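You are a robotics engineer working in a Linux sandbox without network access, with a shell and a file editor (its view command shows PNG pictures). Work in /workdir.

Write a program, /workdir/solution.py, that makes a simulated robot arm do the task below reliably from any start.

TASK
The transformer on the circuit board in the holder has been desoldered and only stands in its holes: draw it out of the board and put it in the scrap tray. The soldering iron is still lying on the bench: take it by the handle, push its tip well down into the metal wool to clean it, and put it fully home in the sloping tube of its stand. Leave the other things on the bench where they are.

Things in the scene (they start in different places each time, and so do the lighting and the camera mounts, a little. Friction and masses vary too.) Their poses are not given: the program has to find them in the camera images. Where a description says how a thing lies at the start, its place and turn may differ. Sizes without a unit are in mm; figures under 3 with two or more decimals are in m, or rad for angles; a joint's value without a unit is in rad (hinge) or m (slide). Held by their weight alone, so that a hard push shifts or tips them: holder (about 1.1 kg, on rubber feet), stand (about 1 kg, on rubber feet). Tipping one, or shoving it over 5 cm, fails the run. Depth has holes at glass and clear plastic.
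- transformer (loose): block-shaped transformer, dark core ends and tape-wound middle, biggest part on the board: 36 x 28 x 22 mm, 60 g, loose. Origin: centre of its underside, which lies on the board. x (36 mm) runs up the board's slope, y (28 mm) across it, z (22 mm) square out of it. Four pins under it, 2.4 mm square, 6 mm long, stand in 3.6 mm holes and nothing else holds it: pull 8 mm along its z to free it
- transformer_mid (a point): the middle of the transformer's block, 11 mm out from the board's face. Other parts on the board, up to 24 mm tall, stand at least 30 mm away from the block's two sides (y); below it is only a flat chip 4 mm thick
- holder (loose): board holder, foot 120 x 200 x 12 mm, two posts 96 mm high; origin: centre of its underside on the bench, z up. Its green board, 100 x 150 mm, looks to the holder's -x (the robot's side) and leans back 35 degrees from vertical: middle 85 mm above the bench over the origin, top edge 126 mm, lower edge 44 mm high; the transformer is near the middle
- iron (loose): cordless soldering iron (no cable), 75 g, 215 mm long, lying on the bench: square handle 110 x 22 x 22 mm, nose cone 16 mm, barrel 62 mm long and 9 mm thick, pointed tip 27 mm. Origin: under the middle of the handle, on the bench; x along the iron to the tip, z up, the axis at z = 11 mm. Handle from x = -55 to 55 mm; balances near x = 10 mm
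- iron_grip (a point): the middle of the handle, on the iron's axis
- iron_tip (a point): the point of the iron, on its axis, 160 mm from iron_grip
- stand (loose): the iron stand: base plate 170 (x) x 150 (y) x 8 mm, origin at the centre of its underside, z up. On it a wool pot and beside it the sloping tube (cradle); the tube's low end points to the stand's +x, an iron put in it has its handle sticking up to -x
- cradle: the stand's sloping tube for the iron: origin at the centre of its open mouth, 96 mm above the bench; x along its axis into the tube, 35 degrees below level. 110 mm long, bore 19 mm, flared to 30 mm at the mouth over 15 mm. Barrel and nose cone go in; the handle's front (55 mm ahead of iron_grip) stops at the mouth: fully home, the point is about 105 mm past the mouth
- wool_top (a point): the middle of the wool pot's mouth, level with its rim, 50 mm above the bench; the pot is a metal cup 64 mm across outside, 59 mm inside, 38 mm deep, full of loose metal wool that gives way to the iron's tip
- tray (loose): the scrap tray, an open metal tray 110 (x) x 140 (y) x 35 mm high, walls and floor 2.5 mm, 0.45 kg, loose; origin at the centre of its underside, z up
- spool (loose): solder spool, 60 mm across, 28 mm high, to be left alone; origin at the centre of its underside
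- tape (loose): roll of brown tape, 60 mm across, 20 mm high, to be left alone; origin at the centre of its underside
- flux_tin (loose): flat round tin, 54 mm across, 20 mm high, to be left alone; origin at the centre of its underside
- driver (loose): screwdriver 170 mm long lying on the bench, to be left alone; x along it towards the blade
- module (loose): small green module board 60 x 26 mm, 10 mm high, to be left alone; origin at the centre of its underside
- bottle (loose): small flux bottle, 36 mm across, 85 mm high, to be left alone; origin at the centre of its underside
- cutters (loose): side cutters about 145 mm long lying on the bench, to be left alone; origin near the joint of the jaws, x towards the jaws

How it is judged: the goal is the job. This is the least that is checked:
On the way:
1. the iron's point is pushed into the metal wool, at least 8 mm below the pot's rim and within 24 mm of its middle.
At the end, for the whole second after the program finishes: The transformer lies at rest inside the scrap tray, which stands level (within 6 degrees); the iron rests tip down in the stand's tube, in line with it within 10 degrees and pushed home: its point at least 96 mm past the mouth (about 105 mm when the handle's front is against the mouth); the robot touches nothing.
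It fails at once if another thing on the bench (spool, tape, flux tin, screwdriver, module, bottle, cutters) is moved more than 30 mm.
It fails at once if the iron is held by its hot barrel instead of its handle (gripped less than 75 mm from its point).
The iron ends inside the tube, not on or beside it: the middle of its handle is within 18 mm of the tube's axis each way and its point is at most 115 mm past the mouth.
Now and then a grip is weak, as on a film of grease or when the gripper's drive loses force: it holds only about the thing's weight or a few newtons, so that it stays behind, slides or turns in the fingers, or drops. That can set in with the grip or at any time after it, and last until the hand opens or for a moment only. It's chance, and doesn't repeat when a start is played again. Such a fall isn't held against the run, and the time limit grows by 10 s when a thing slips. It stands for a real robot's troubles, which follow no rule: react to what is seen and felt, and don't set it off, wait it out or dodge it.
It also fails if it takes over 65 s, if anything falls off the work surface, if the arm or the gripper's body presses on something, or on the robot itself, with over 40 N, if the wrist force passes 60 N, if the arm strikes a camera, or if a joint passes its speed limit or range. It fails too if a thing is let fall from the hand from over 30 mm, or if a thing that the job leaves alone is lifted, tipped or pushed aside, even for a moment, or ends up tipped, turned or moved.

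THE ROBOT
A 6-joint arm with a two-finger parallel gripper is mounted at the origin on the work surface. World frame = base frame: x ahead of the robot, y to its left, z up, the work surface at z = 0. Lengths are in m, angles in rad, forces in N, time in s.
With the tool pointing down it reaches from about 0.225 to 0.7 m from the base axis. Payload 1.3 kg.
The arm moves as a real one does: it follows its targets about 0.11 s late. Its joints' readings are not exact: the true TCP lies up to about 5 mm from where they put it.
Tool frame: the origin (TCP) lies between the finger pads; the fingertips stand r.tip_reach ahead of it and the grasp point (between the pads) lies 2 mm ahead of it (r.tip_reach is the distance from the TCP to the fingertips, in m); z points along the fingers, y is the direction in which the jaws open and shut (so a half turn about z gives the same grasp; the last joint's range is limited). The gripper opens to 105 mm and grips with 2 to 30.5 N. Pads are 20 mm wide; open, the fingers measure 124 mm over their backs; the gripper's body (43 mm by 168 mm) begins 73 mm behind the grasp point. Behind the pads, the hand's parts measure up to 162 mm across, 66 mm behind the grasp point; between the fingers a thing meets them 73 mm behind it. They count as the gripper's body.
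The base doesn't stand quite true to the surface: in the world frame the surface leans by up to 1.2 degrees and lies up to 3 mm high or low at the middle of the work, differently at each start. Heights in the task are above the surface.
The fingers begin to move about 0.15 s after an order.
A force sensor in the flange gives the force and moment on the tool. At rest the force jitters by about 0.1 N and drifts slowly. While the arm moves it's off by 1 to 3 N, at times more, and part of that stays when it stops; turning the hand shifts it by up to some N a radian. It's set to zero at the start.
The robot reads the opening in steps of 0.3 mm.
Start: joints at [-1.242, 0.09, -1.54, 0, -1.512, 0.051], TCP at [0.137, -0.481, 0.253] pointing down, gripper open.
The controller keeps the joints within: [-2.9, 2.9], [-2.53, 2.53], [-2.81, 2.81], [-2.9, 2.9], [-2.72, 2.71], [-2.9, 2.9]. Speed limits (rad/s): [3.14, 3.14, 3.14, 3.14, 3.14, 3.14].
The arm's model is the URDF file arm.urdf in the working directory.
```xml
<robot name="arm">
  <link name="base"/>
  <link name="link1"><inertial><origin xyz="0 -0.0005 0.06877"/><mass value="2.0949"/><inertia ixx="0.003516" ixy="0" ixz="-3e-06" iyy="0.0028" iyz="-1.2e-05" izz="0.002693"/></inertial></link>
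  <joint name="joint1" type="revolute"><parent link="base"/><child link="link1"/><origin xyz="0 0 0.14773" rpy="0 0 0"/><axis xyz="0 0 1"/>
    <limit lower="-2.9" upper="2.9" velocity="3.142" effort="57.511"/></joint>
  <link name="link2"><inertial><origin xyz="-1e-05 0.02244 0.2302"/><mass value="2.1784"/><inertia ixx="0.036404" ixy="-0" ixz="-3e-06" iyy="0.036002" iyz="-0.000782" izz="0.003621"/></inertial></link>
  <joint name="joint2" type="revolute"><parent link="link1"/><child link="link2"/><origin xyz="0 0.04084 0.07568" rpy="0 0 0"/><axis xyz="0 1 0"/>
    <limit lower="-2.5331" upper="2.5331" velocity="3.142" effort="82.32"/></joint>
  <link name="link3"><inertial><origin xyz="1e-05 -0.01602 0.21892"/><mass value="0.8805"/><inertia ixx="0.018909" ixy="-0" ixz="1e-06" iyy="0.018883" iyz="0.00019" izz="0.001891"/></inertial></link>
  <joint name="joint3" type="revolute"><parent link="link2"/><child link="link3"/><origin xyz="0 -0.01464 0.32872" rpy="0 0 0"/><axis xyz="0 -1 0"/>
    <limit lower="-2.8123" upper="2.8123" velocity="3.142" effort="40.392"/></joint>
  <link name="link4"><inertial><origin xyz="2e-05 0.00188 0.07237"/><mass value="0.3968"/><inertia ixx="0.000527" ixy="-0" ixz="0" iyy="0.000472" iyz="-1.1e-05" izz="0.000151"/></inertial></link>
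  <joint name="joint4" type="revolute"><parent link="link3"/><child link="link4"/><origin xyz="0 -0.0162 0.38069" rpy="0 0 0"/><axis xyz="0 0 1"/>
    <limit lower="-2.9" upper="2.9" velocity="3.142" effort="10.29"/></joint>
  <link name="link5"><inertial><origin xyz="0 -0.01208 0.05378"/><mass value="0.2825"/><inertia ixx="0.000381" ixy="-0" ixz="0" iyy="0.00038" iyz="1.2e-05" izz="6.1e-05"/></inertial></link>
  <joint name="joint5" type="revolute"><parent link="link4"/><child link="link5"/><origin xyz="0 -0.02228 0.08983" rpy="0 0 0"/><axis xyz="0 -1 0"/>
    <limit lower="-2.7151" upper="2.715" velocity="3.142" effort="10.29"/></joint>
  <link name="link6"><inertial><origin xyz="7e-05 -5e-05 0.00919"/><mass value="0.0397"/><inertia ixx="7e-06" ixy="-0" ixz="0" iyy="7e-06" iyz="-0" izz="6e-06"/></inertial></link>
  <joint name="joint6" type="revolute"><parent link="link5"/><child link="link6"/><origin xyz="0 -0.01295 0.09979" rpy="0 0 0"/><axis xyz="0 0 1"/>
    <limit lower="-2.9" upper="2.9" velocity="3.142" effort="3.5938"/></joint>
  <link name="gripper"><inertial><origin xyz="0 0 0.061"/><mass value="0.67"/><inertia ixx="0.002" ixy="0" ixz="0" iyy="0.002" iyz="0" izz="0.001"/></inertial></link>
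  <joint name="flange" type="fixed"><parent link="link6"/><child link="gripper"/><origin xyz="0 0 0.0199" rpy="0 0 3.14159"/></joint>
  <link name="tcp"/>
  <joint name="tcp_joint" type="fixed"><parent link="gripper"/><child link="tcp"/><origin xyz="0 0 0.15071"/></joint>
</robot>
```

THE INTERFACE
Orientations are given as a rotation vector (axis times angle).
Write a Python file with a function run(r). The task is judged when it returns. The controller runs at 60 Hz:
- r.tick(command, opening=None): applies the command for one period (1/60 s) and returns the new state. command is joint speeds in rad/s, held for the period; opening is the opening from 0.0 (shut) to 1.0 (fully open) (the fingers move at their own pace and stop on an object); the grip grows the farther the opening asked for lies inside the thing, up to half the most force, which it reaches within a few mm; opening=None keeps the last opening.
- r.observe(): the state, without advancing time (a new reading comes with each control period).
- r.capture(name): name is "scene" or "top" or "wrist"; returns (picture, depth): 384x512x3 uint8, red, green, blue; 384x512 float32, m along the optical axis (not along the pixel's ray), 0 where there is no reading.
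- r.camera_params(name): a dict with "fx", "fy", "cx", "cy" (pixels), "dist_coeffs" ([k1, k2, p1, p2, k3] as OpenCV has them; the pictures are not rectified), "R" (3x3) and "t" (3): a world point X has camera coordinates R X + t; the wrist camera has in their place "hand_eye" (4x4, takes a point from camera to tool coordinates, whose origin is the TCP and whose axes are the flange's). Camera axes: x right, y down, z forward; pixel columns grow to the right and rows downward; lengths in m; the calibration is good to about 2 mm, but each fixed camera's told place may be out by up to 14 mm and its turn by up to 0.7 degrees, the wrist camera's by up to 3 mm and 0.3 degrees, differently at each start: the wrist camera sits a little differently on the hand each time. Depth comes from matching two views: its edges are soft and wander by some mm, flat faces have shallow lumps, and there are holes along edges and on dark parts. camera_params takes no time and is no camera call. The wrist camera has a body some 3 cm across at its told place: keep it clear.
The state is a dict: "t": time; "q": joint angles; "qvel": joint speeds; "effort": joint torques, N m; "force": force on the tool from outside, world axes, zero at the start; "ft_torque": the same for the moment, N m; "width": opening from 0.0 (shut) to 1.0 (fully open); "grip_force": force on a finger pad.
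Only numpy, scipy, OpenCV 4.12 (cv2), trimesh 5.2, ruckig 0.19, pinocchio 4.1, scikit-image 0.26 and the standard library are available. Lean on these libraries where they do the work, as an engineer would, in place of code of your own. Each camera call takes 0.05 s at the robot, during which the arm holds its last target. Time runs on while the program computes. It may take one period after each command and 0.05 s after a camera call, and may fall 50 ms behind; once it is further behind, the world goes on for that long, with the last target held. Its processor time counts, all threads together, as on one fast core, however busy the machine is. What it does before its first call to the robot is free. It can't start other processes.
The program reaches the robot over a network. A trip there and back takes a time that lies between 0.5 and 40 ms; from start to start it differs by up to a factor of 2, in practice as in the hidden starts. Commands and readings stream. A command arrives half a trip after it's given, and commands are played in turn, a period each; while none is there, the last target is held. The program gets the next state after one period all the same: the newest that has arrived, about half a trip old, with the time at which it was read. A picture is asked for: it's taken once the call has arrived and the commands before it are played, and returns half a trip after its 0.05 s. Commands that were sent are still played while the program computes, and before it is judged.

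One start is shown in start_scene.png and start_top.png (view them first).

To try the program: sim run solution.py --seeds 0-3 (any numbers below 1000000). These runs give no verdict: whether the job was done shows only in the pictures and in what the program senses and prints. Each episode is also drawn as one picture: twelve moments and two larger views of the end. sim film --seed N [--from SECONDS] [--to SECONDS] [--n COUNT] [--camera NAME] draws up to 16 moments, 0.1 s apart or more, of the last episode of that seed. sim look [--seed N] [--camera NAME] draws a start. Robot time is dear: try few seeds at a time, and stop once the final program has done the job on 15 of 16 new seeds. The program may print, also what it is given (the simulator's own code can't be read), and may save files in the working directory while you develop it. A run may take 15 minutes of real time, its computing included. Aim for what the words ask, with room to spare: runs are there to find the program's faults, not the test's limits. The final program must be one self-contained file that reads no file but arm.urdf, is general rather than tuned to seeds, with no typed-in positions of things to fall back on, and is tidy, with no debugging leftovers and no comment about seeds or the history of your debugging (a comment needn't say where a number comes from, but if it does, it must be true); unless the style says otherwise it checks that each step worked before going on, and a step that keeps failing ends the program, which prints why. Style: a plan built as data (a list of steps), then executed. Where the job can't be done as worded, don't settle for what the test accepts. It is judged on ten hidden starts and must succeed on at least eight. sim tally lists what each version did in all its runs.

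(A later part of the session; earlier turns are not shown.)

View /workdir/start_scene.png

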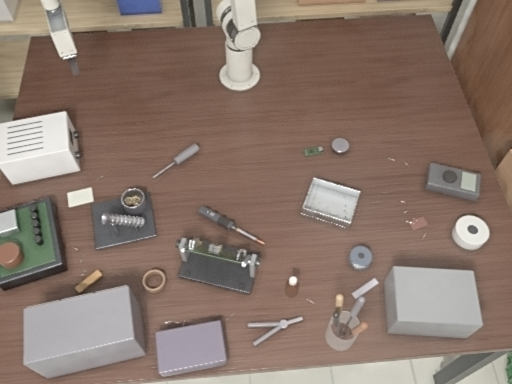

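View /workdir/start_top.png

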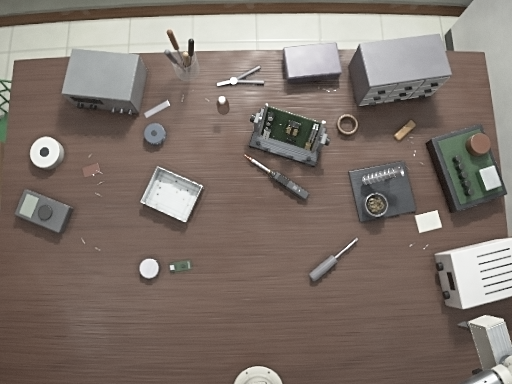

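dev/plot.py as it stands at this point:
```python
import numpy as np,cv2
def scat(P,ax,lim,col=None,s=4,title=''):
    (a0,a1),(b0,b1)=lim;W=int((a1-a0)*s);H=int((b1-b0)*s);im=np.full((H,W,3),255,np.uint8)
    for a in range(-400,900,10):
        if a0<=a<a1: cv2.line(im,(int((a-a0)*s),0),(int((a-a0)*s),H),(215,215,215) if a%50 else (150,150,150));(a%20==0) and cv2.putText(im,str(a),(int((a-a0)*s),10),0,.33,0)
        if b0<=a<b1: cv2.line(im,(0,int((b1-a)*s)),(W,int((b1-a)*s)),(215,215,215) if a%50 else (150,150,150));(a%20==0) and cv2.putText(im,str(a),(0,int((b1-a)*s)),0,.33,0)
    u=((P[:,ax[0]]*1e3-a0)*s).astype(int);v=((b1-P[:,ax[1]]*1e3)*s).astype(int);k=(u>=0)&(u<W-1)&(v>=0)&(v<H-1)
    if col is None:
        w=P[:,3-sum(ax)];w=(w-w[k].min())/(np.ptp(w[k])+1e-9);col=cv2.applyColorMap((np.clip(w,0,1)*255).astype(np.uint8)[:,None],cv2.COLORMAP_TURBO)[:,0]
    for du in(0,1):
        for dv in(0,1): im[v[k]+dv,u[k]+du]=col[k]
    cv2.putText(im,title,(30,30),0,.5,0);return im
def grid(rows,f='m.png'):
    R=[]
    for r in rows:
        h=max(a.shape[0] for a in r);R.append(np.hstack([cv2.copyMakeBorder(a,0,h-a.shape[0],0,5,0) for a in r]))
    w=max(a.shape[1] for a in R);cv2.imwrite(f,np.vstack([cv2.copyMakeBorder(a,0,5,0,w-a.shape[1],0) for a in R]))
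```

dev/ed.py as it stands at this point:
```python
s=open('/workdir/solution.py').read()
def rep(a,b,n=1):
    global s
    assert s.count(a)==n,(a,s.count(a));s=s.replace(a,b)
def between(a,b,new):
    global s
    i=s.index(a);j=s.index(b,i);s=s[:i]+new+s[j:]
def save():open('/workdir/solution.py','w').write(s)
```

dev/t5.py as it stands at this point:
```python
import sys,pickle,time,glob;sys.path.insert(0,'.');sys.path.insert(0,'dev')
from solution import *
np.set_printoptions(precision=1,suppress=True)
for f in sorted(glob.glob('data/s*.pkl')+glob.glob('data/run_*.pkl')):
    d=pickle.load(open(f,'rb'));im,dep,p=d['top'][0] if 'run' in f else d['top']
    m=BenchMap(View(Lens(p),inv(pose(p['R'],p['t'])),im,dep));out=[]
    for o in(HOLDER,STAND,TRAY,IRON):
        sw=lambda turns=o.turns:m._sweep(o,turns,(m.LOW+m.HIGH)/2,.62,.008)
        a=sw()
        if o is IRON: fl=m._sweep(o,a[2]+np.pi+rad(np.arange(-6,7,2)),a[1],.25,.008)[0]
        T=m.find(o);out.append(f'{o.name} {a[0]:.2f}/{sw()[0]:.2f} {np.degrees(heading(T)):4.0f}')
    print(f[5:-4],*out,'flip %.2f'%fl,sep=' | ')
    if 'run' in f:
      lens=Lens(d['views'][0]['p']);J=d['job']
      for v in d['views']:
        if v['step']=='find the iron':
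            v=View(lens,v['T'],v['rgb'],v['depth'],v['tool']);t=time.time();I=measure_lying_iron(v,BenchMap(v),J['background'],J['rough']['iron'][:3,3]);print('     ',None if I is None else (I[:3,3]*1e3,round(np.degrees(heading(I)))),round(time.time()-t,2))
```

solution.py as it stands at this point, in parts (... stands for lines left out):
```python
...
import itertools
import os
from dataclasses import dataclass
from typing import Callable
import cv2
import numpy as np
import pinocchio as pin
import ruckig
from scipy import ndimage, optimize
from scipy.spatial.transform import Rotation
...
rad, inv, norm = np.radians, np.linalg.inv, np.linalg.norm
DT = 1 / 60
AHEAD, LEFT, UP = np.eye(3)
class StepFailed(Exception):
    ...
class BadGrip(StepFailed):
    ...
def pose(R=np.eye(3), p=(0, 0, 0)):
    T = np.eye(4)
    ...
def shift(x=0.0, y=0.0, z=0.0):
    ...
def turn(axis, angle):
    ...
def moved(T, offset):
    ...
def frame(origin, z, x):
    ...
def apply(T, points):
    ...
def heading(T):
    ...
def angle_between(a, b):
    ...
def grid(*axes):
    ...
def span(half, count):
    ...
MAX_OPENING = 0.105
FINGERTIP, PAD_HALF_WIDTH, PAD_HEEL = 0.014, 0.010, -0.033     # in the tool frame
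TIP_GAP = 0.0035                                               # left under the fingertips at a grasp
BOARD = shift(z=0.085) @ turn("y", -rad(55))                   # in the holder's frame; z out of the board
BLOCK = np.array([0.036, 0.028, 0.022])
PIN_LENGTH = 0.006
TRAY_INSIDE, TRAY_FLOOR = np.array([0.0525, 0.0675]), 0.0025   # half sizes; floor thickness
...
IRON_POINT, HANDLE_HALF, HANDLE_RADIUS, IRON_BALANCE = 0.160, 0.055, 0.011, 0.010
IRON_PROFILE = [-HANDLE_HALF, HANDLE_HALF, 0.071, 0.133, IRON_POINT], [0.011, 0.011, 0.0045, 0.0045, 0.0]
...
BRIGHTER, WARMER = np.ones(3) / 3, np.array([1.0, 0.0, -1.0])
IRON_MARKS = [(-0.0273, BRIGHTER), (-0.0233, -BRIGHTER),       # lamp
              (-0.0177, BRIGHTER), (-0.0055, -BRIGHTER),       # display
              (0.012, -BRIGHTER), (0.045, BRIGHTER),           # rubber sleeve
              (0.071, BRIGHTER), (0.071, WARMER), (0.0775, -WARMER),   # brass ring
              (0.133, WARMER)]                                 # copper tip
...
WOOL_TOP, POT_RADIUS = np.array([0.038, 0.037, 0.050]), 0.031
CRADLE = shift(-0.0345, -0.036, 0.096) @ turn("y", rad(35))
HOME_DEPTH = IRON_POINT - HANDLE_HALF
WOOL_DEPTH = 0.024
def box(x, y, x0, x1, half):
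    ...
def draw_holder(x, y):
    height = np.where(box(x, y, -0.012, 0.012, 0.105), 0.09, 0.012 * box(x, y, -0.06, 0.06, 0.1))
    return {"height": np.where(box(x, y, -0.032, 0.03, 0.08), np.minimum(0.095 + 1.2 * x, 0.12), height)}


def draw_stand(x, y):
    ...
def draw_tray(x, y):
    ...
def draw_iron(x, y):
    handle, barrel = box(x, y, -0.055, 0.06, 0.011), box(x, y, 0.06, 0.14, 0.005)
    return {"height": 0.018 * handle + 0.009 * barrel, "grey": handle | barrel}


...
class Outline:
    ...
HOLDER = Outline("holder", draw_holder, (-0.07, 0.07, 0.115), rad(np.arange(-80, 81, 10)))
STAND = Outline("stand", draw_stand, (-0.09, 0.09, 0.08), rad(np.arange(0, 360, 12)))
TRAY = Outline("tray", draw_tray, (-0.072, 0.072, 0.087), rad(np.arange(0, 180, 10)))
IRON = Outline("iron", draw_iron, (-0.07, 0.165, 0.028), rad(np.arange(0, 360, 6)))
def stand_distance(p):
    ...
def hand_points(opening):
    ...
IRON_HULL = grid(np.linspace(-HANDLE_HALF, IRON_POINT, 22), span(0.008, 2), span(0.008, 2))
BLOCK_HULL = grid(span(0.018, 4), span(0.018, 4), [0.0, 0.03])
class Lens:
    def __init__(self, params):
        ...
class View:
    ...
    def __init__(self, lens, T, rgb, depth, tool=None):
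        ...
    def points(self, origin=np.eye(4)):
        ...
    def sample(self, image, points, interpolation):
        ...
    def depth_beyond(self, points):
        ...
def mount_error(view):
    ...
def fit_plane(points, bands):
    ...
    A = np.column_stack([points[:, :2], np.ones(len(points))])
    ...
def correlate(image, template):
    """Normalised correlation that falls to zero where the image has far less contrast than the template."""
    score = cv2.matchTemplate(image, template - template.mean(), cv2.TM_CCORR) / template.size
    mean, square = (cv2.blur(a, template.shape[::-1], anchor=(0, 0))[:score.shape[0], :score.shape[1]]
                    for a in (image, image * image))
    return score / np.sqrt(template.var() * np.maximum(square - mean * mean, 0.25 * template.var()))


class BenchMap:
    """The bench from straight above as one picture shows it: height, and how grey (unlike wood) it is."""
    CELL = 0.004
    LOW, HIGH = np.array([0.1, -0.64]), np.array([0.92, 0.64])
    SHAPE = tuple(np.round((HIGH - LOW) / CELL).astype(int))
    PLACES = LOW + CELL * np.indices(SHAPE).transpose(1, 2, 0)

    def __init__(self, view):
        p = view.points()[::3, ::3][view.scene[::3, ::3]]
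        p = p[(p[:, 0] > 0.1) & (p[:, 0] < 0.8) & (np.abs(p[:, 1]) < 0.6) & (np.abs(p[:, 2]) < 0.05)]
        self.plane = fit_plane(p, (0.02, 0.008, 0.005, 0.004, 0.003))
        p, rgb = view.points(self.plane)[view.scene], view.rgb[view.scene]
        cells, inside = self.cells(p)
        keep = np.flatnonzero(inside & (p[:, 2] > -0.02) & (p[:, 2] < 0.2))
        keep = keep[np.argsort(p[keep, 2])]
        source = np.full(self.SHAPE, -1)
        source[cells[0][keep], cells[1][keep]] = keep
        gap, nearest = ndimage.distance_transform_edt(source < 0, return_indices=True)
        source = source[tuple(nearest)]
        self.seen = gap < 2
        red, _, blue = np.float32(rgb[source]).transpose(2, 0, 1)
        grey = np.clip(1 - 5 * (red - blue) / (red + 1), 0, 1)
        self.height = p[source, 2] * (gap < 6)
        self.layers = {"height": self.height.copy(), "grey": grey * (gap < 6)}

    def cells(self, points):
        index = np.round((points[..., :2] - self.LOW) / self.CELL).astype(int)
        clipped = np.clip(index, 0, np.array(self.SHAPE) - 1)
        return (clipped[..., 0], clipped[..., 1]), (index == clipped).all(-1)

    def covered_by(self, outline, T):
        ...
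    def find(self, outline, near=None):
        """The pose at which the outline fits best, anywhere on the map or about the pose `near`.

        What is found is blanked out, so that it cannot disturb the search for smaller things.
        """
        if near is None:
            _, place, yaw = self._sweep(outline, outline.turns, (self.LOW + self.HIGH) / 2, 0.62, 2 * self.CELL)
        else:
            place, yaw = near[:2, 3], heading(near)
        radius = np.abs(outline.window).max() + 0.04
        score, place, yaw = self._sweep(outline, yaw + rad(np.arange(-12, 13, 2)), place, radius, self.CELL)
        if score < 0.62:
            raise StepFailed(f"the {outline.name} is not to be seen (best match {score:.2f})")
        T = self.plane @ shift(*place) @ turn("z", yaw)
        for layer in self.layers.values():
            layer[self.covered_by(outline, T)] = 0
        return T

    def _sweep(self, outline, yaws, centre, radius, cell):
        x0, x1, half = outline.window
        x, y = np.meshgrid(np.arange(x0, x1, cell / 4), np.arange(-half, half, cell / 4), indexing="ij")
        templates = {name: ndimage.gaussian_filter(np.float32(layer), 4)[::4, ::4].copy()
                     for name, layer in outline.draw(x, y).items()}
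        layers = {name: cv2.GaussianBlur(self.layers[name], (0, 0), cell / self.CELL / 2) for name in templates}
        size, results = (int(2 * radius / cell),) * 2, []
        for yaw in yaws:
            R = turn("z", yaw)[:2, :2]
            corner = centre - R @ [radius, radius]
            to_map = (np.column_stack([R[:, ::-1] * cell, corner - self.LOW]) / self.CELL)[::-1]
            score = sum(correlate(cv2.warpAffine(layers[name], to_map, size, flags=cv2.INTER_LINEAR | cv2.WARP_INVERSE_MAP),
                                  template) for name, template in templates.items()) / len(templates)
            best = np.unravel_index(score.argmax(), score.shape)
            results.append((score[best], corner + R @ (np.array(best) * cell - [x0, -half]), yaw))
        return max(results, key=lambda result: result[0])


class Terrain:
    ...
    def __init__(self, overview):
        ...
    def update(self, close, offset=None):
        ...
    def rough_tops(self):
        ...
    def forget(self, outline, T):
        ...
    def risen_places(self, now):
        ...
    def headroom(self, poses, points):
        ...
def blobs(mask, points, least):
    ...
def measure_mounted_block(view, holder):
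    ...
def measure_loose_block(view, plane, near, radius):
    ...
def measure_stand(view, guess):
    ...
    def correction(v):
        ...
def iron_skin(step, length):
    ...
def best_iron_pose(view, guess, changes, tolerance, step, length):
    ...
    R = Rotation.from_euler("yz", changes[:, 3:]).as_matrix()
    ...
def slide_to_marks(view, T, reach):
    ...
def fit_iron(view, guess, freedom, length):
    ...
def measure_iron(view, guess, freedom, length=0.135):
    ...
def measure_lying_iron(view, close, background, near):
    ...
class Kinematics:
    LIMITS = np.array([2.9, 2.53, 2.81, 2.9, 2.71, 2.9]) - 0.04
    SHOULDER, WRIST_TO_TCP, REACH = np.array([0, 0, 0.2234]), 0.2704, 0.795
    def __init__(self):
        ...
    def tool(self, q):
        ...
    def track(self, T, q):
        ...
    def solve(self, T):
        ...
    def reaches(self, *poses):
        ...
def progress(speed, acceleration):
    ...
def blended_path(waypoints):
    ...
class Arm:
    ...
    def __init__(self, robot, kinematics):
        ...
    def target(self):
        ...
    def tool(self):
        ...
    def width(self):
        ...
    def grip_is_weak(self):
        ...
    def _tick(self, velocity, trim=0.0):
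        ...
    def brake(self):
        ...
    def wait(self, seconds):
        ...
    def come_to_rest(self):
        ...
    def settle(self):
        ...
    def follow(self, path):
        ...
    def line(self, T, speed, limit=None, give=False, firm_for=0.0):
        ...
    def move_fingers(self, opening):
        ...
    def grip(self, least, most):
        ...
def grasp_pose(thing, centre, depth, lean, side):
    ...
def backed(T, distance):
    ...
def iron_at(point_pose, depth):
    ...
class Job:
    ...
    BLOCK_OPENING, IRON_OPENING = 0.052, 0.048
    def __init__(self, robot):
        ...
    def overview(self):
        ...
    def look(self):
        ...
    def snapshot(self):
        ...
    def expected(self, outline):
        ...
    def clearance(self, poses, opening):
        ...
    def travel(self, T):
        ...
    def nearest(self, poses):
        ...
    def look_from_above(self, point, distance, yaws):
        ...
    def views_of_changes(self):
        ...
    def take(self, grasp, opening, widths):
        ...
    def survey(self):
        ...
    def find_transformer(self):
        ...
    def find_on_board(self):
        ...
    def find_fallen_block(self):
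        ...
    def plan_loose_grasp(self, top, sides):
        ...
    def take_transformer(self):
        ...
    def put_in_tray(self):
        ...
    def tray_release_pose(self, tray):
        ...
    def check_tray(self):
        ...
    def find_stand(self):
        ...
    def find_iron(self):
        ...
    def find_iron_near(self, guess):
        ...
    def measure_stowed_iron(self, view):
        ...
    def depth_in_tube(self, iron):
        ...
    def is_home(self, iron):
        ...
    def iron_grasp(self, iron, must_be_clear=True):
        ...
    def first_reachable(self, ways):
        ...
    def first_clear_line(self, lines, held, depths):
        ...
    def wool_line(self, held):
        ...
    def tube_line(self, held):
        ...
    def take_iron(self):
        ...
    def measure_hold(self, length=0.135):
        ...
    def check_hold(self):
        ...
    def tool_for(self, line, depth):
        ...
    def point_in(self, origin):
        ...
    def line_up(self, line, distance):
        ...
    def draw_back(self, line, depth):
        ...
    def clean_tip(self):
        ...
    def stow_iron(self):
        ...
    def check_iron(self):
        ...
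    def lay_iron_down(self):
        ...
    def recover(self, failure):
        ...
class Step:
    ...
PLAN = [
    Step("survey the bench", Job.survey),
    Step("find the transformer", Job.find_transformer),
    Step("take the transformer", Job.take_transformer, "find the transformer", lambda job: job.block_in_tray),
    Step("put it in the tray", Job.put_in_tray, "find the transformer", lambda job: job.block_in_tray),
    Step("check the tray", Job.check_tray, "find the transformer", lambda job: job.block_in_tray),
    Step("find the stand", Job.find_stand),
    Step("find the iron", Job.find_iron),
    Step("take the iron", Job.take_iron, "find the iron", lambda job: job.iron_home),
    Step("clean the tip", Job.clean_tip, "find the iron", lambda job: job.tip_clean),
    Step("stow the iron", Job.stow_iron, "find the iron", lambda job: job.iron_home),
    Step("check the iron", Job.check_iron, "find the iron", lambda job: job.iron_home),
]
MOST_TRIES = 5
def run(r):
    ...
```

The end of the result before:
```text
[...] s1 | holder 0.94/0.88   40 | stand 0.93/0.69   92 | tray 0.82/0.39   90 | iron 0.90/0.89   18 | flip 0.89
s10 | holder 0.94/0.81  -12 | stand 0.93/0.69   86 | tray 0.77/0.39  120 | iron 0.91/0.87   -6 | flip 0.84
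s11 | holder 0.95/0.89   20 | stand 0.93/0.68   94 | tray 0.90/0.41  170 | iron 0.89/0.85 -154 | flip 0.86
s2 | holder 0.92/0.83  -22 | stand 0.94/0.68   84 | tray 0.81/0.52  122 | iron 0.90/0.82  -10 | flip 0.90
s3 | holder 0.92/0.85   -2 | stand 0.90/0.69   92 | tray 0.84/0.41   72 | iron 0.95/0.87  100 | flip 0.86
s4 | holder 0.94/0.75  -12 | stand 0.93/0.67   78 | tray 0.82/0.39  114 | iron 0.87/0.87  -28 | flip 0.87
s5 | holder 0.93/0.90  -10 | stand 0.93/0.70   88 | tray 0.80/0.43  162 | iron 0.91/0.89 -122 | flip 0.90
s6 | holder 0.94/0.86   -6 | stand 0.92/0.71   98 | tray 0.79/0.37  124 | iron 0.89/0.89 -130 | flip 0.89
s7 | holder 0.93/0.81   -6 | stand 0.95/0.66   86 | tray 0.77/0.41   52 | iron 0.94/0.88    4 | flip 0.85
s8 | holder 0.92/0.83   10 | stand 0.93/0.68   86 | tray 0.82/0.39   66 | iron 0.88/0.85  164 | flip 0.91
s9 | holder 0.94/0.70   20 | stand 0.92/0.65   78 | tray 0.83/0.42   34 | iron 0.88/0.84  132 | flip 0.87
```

```bash
cd /workdir; cat > dev/t6.py <<'E'
import sys,pickle,time,glob;sys.path.insert(0,'.');sys.path.insert(0,'dev')
from solution import *
from plot import grid as G
rows=[]
for k in (1,4,5,6,8,11):
    im,dep,p=pickle.load(open(f'data/s{k}.pkl','rb'))['top'];v=View(Lens(p),inv(pose(p['R'],p['t'])),im,dep);m=BenchMap(v)
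    g=(m.layers['grey']*255).astype(np.uint8)[::-1,::-1].copy();a=im[...,::-1].copy()
    for o,col in((HOLDER,(0,255,0)),(STAND,0),(TRAY,0),(IRON,(0,0,255))):
        for j in range(3 if col else 1):
            try:T=m.find(o)
            except StepFailed:break
            if col:
                uv=cv2.projectPoints(apply(inv(v.T)@T,[[0,0,0],[.1,0,0.]]),np.zeros(3),np.zeros(3),v.lens.K,v.lens.distortion)[0][:,0].astype(int);cv2.arrowedLine(a,uv[0],uv[1],col);cv2.putText(a,str(j),uv[0],0,.5,col)
    rows+=[a[:320],cv2.cvtColor(cv2.resize(g,(512,320)),cv2.COLOR_GRAY2BGR)]
G([rows[i:i+4] for i in range(0,12,4)])
E
python3 dev/t6.py
```

View /workdir/m.png

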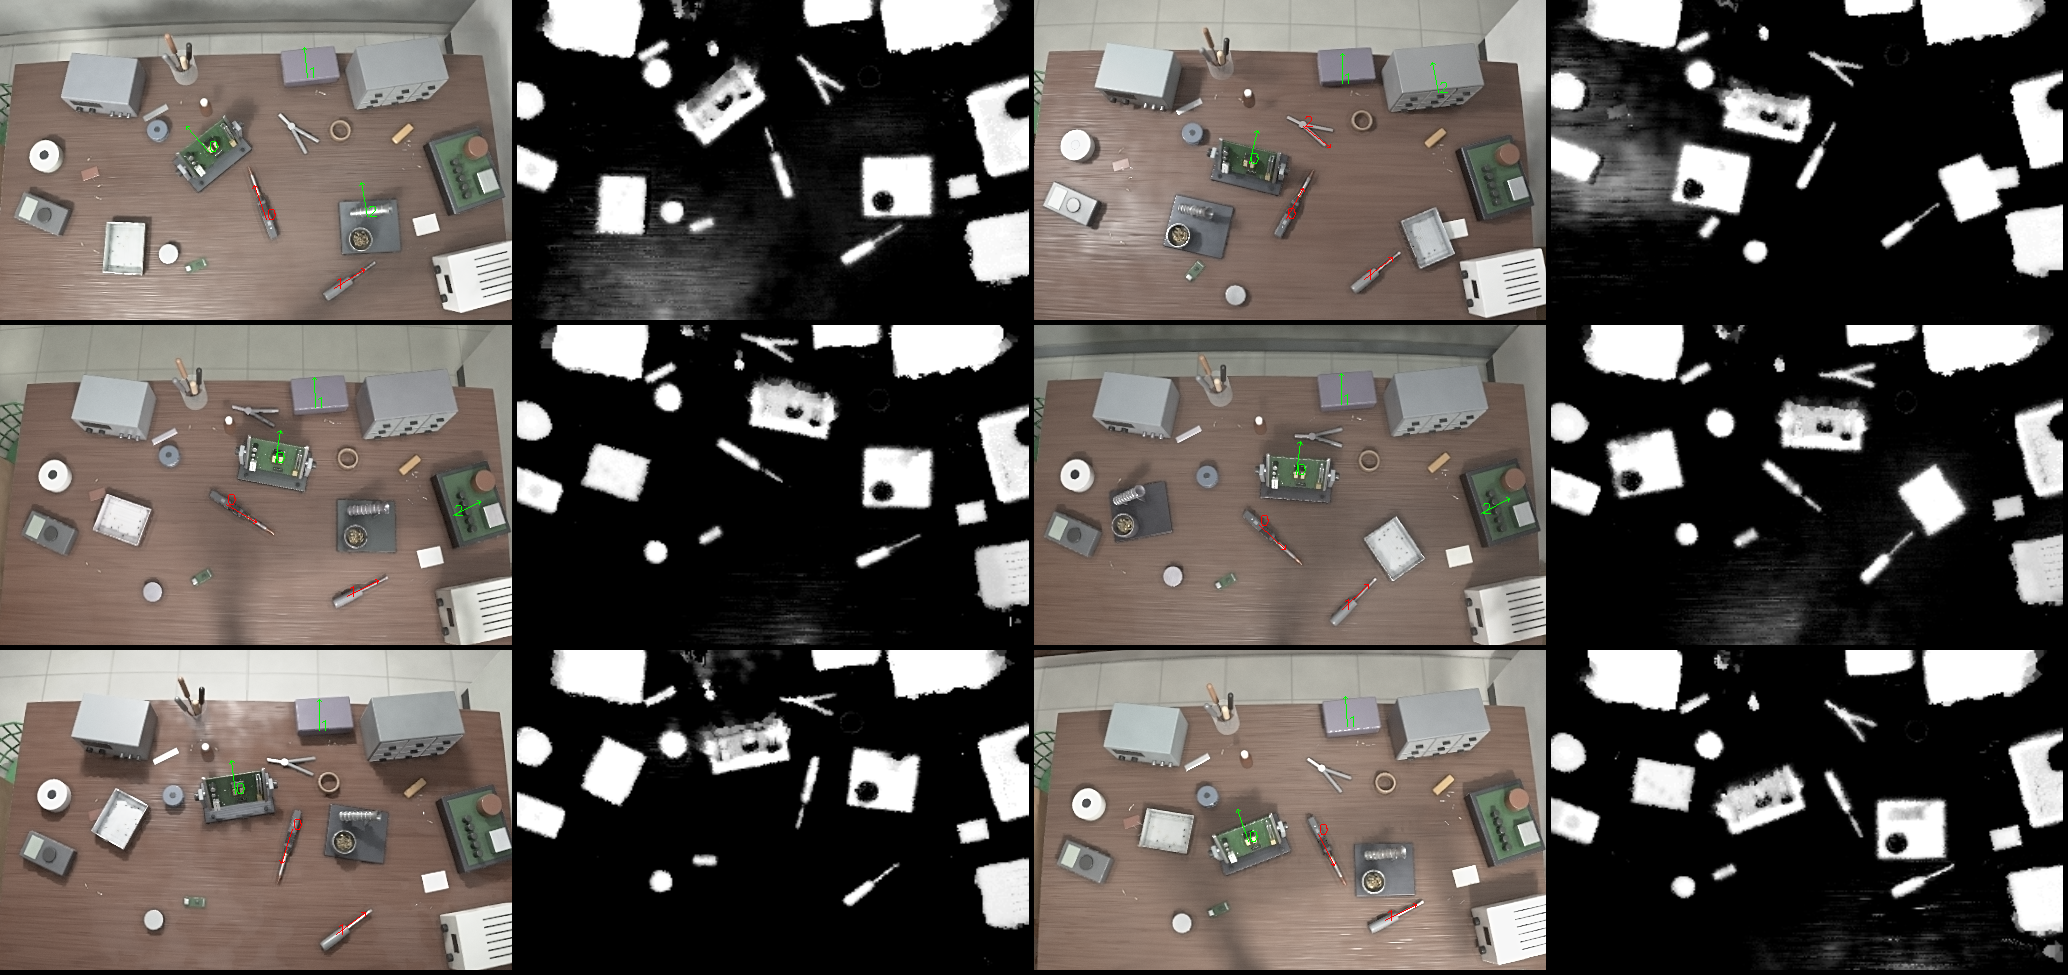

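```bash
cd /workdir; python3 - <<'E'
import sys;sys.path.insert(0,'dev')
from ed import *
between('        red, _, blue =','    def cells(','''        red, green, blue = np.float32(rgb[source]).transpose(2, 0, 1) + 1
        grey = np.clip(1 - 5 * (red - blue) / red, 0, 1)
        surroundings = cv2.medianBlur(np.uint8(red - 1), 25) + 1.0
        layers = {"height": p[source, 2], "grey": grey, "green": np.clip(5 * (green - red) / green, 0, 1),
                  "dark": grey * np.clip(2.5 * (1.05 - red / surroundings), 0, 1)}
        self.layers = {name: np.float32(layer * (gap < 6)) for name, layer in layers.items()}
        self.height = self.layers["height"].copy()

''')
rep("height, and how grey (unlike wood) it is","height, and colours that are unlike wood")
rep('''    return {"height": np.where(box(x, y, -0.032, 0.03, 0.08), np.minimum(0.095 + 1.2 * x, 0.12), height)}''',
'''    return {"height": np.where(box(x, y, -0.032, 0.03, 0.08), np.minimum(0.095 + 1.2 * x, 0.12), height),
            "green": 0.7 * box(x, y, -0.03, 0.035, 0.065)}''')
rep('''"grey": handle | barrel}''','''"grey": handle | barrel,
            "dark": 0.5 * handle + 0.4 * box(x, y, 0.012, 0.07, 0.01)}''')
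between('        if near is None:\n            _, place','        if score < 0.62','''        if near is None:
            starts = self._sweep(outline, outline.turns, (self.LOW + self.HIGH) / 2, 0.62, 2 * self.CELL)[:6]
        else:
            starts = [(0, near[:2, 3], heading(near))]
        radius = np.abs(outline.window).max() + 0.04
        fits = [self._sweep(outline, yaw + rad(np.arange(-10, 11, 2)), place, radius, self.CELL)[0] for _, place, yaw in starts]
        score, place, yaw = max(fits, key=lambda fit: fit[0])
''')
rep('''radius, cell):
        x0''','''radius, cell):
        """The best (score, place, yaw) at each yaw within `radius` of the centre, the best of all first."""
        x0''')
rep("return max(results, key=lambda result: result[0])","return sorted(results, key=lambda result: -result[0])")
rep("score < 0.62","score < 0.55")
save()
E
cat > dev/t5.py <<'E'
import sys,pickle,time,glob;sys.path.insert(0,'.');sys.path.insert(0,'dev')
from solution import *
import solution as S
np.set_printoptions(precision=1,suppress=True)
for f in sorted(sum((glob.glob(a) for a in sys.argv[1:]),[])):
    d=pickle.load(open(f,'rb'));im,dep,p=d['top'][0] if 'run' in f else d['top']
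    m=BenchMap(View(Lens(p),inv(pose(p['R'],p['t'])),im,dep));out=[];tt=0
    for o in(HOLDER,STAND,TRAY,IRON):
        import copy;m0=copy.deepcopy(m);t=time.time();T=m.find(o);tt+=time.time()-t
        fine=lambda mm,pl,y:mm._sweep(o,y+rad(np.arange(-10,11,2)),pl,np.abs(o.window).max()+.04,.004)[0][0]
        r=m._sweep(o,o.turns,(m.LOW+m.HIGH)/2,.62,.008)[0]
        out.append(f'{o.name} {fine(m0,T[:2,3],heading(T)):.2f}/{fine(m,*r[1:]):.2f} {np.degrees(heading(T)):4.0f}')
    print(f[5:-4].ljust(12),*out,'flip %.2f'%fine(m0,apply(T,[.03,0,0])[:2],heading(T)+np.pi),round(tt,2),sep=' | ')
d=pickle.load(open('data/l1.pkl','rb'));im,dep,T=d['st0'];v=View(Lens(d['wp']),T@d['HE'],im,dep,T);c=BenchMap(v)
f=S.fit_iron
def g(*a):
    T,s=f(*a);print('   driver support',s);return T,s
S.fit_iron=g
print(measure_lying_iron(v,c,c.height*0,v.points()[130,110]))
E
python3 dev/t5.py 'data/s*.pkl' 'data/run_642*.pkl'
```

```text
run_642_101  | holder 0.85/0.58  -12 | stand 0.93/0.66   76 | tray 0.78/0.48  112 | iron 0.88/0.55  -28 | flip 0.77 | 0.31
s0           | holder 0.86/0.58   -6 | stand 0.93/0.63   74 | tray 0.85/0.48  124 | iron 0.88/0.56  172 | flip 0.73 | 0.31
s1           | holder 0.83/0.56   40 | stand 0.92/0.63   92 | tray 0.85/0.42   88 | iron 0.90/0.61   18 | flip 0.78 | 0.31
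s10          | holder 0.86/0.57  -10 | stand 0.91/0.66   86 | tray 0.80/0.44  120 | iron 0.90/0.52   -6 | flip 0.79 | 0.31
s11          | holder 0.89/0.61   20 | stand 0.91/0.61   94 | tray 0.89/0.49  170 | iron 0.90/0.68 -154 | flip 0.77 | 0.31
s2           | holder 0.87/0.57  -22 | stand 0.92/0.64   82 | tray 0.82/0.42  122 | iron 0.88/0.56   -8 | flip 0.76 | 0.31
s3           | holder 0.83/0.61   -4 | stand 0.88/0.64   92 | tray 0.83/0.46   72 | iron 0.91/0.59  100 | flip 0.79 | 0.31
s4           | holder 0.86/0.58  -12 | stand 0.94/0.66   76 | tray 0.78/0.48  114 | iron 0.89/0.54  -28 | flip 0.76 | 0.31
s5           | holder 0.85/0.57  -12 | stand 0.91/0.66   88 | tray 0.81/0.50  162 | iron 0.91/0.68 -122 | flip 0.80 | 0.31
s6           | holder 0.89/0.58   -4 | stand 0.90/0.68   98 | tray 0.80/0.46  124 | iron 0.91/0.63 -132 | flip 0.80 | 0.31
s7           | holder 0.86/0.59   -8 | stand 0.94/0.64   86 | tray 0.81/0.51   50 | iron 0.91/0.59    4 | flip 0.76 | 0.31
s8           | holder 0.82/0.58   10 | stand 0.91/0.64   86 | tray 0.81/0.45   66 | iron 0.90/0.50  164 | flip 0.76 | 0.32
s9           | holder 0.84/0.56   22 | stand 0.91/0.67   78 | tray 0.83/0.37   34 | iron 0.89/0.52  132 | flip 0.75 | 0.32
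   driver support 0.10748313873137622
   driver support 0.04121964349984346
None
```

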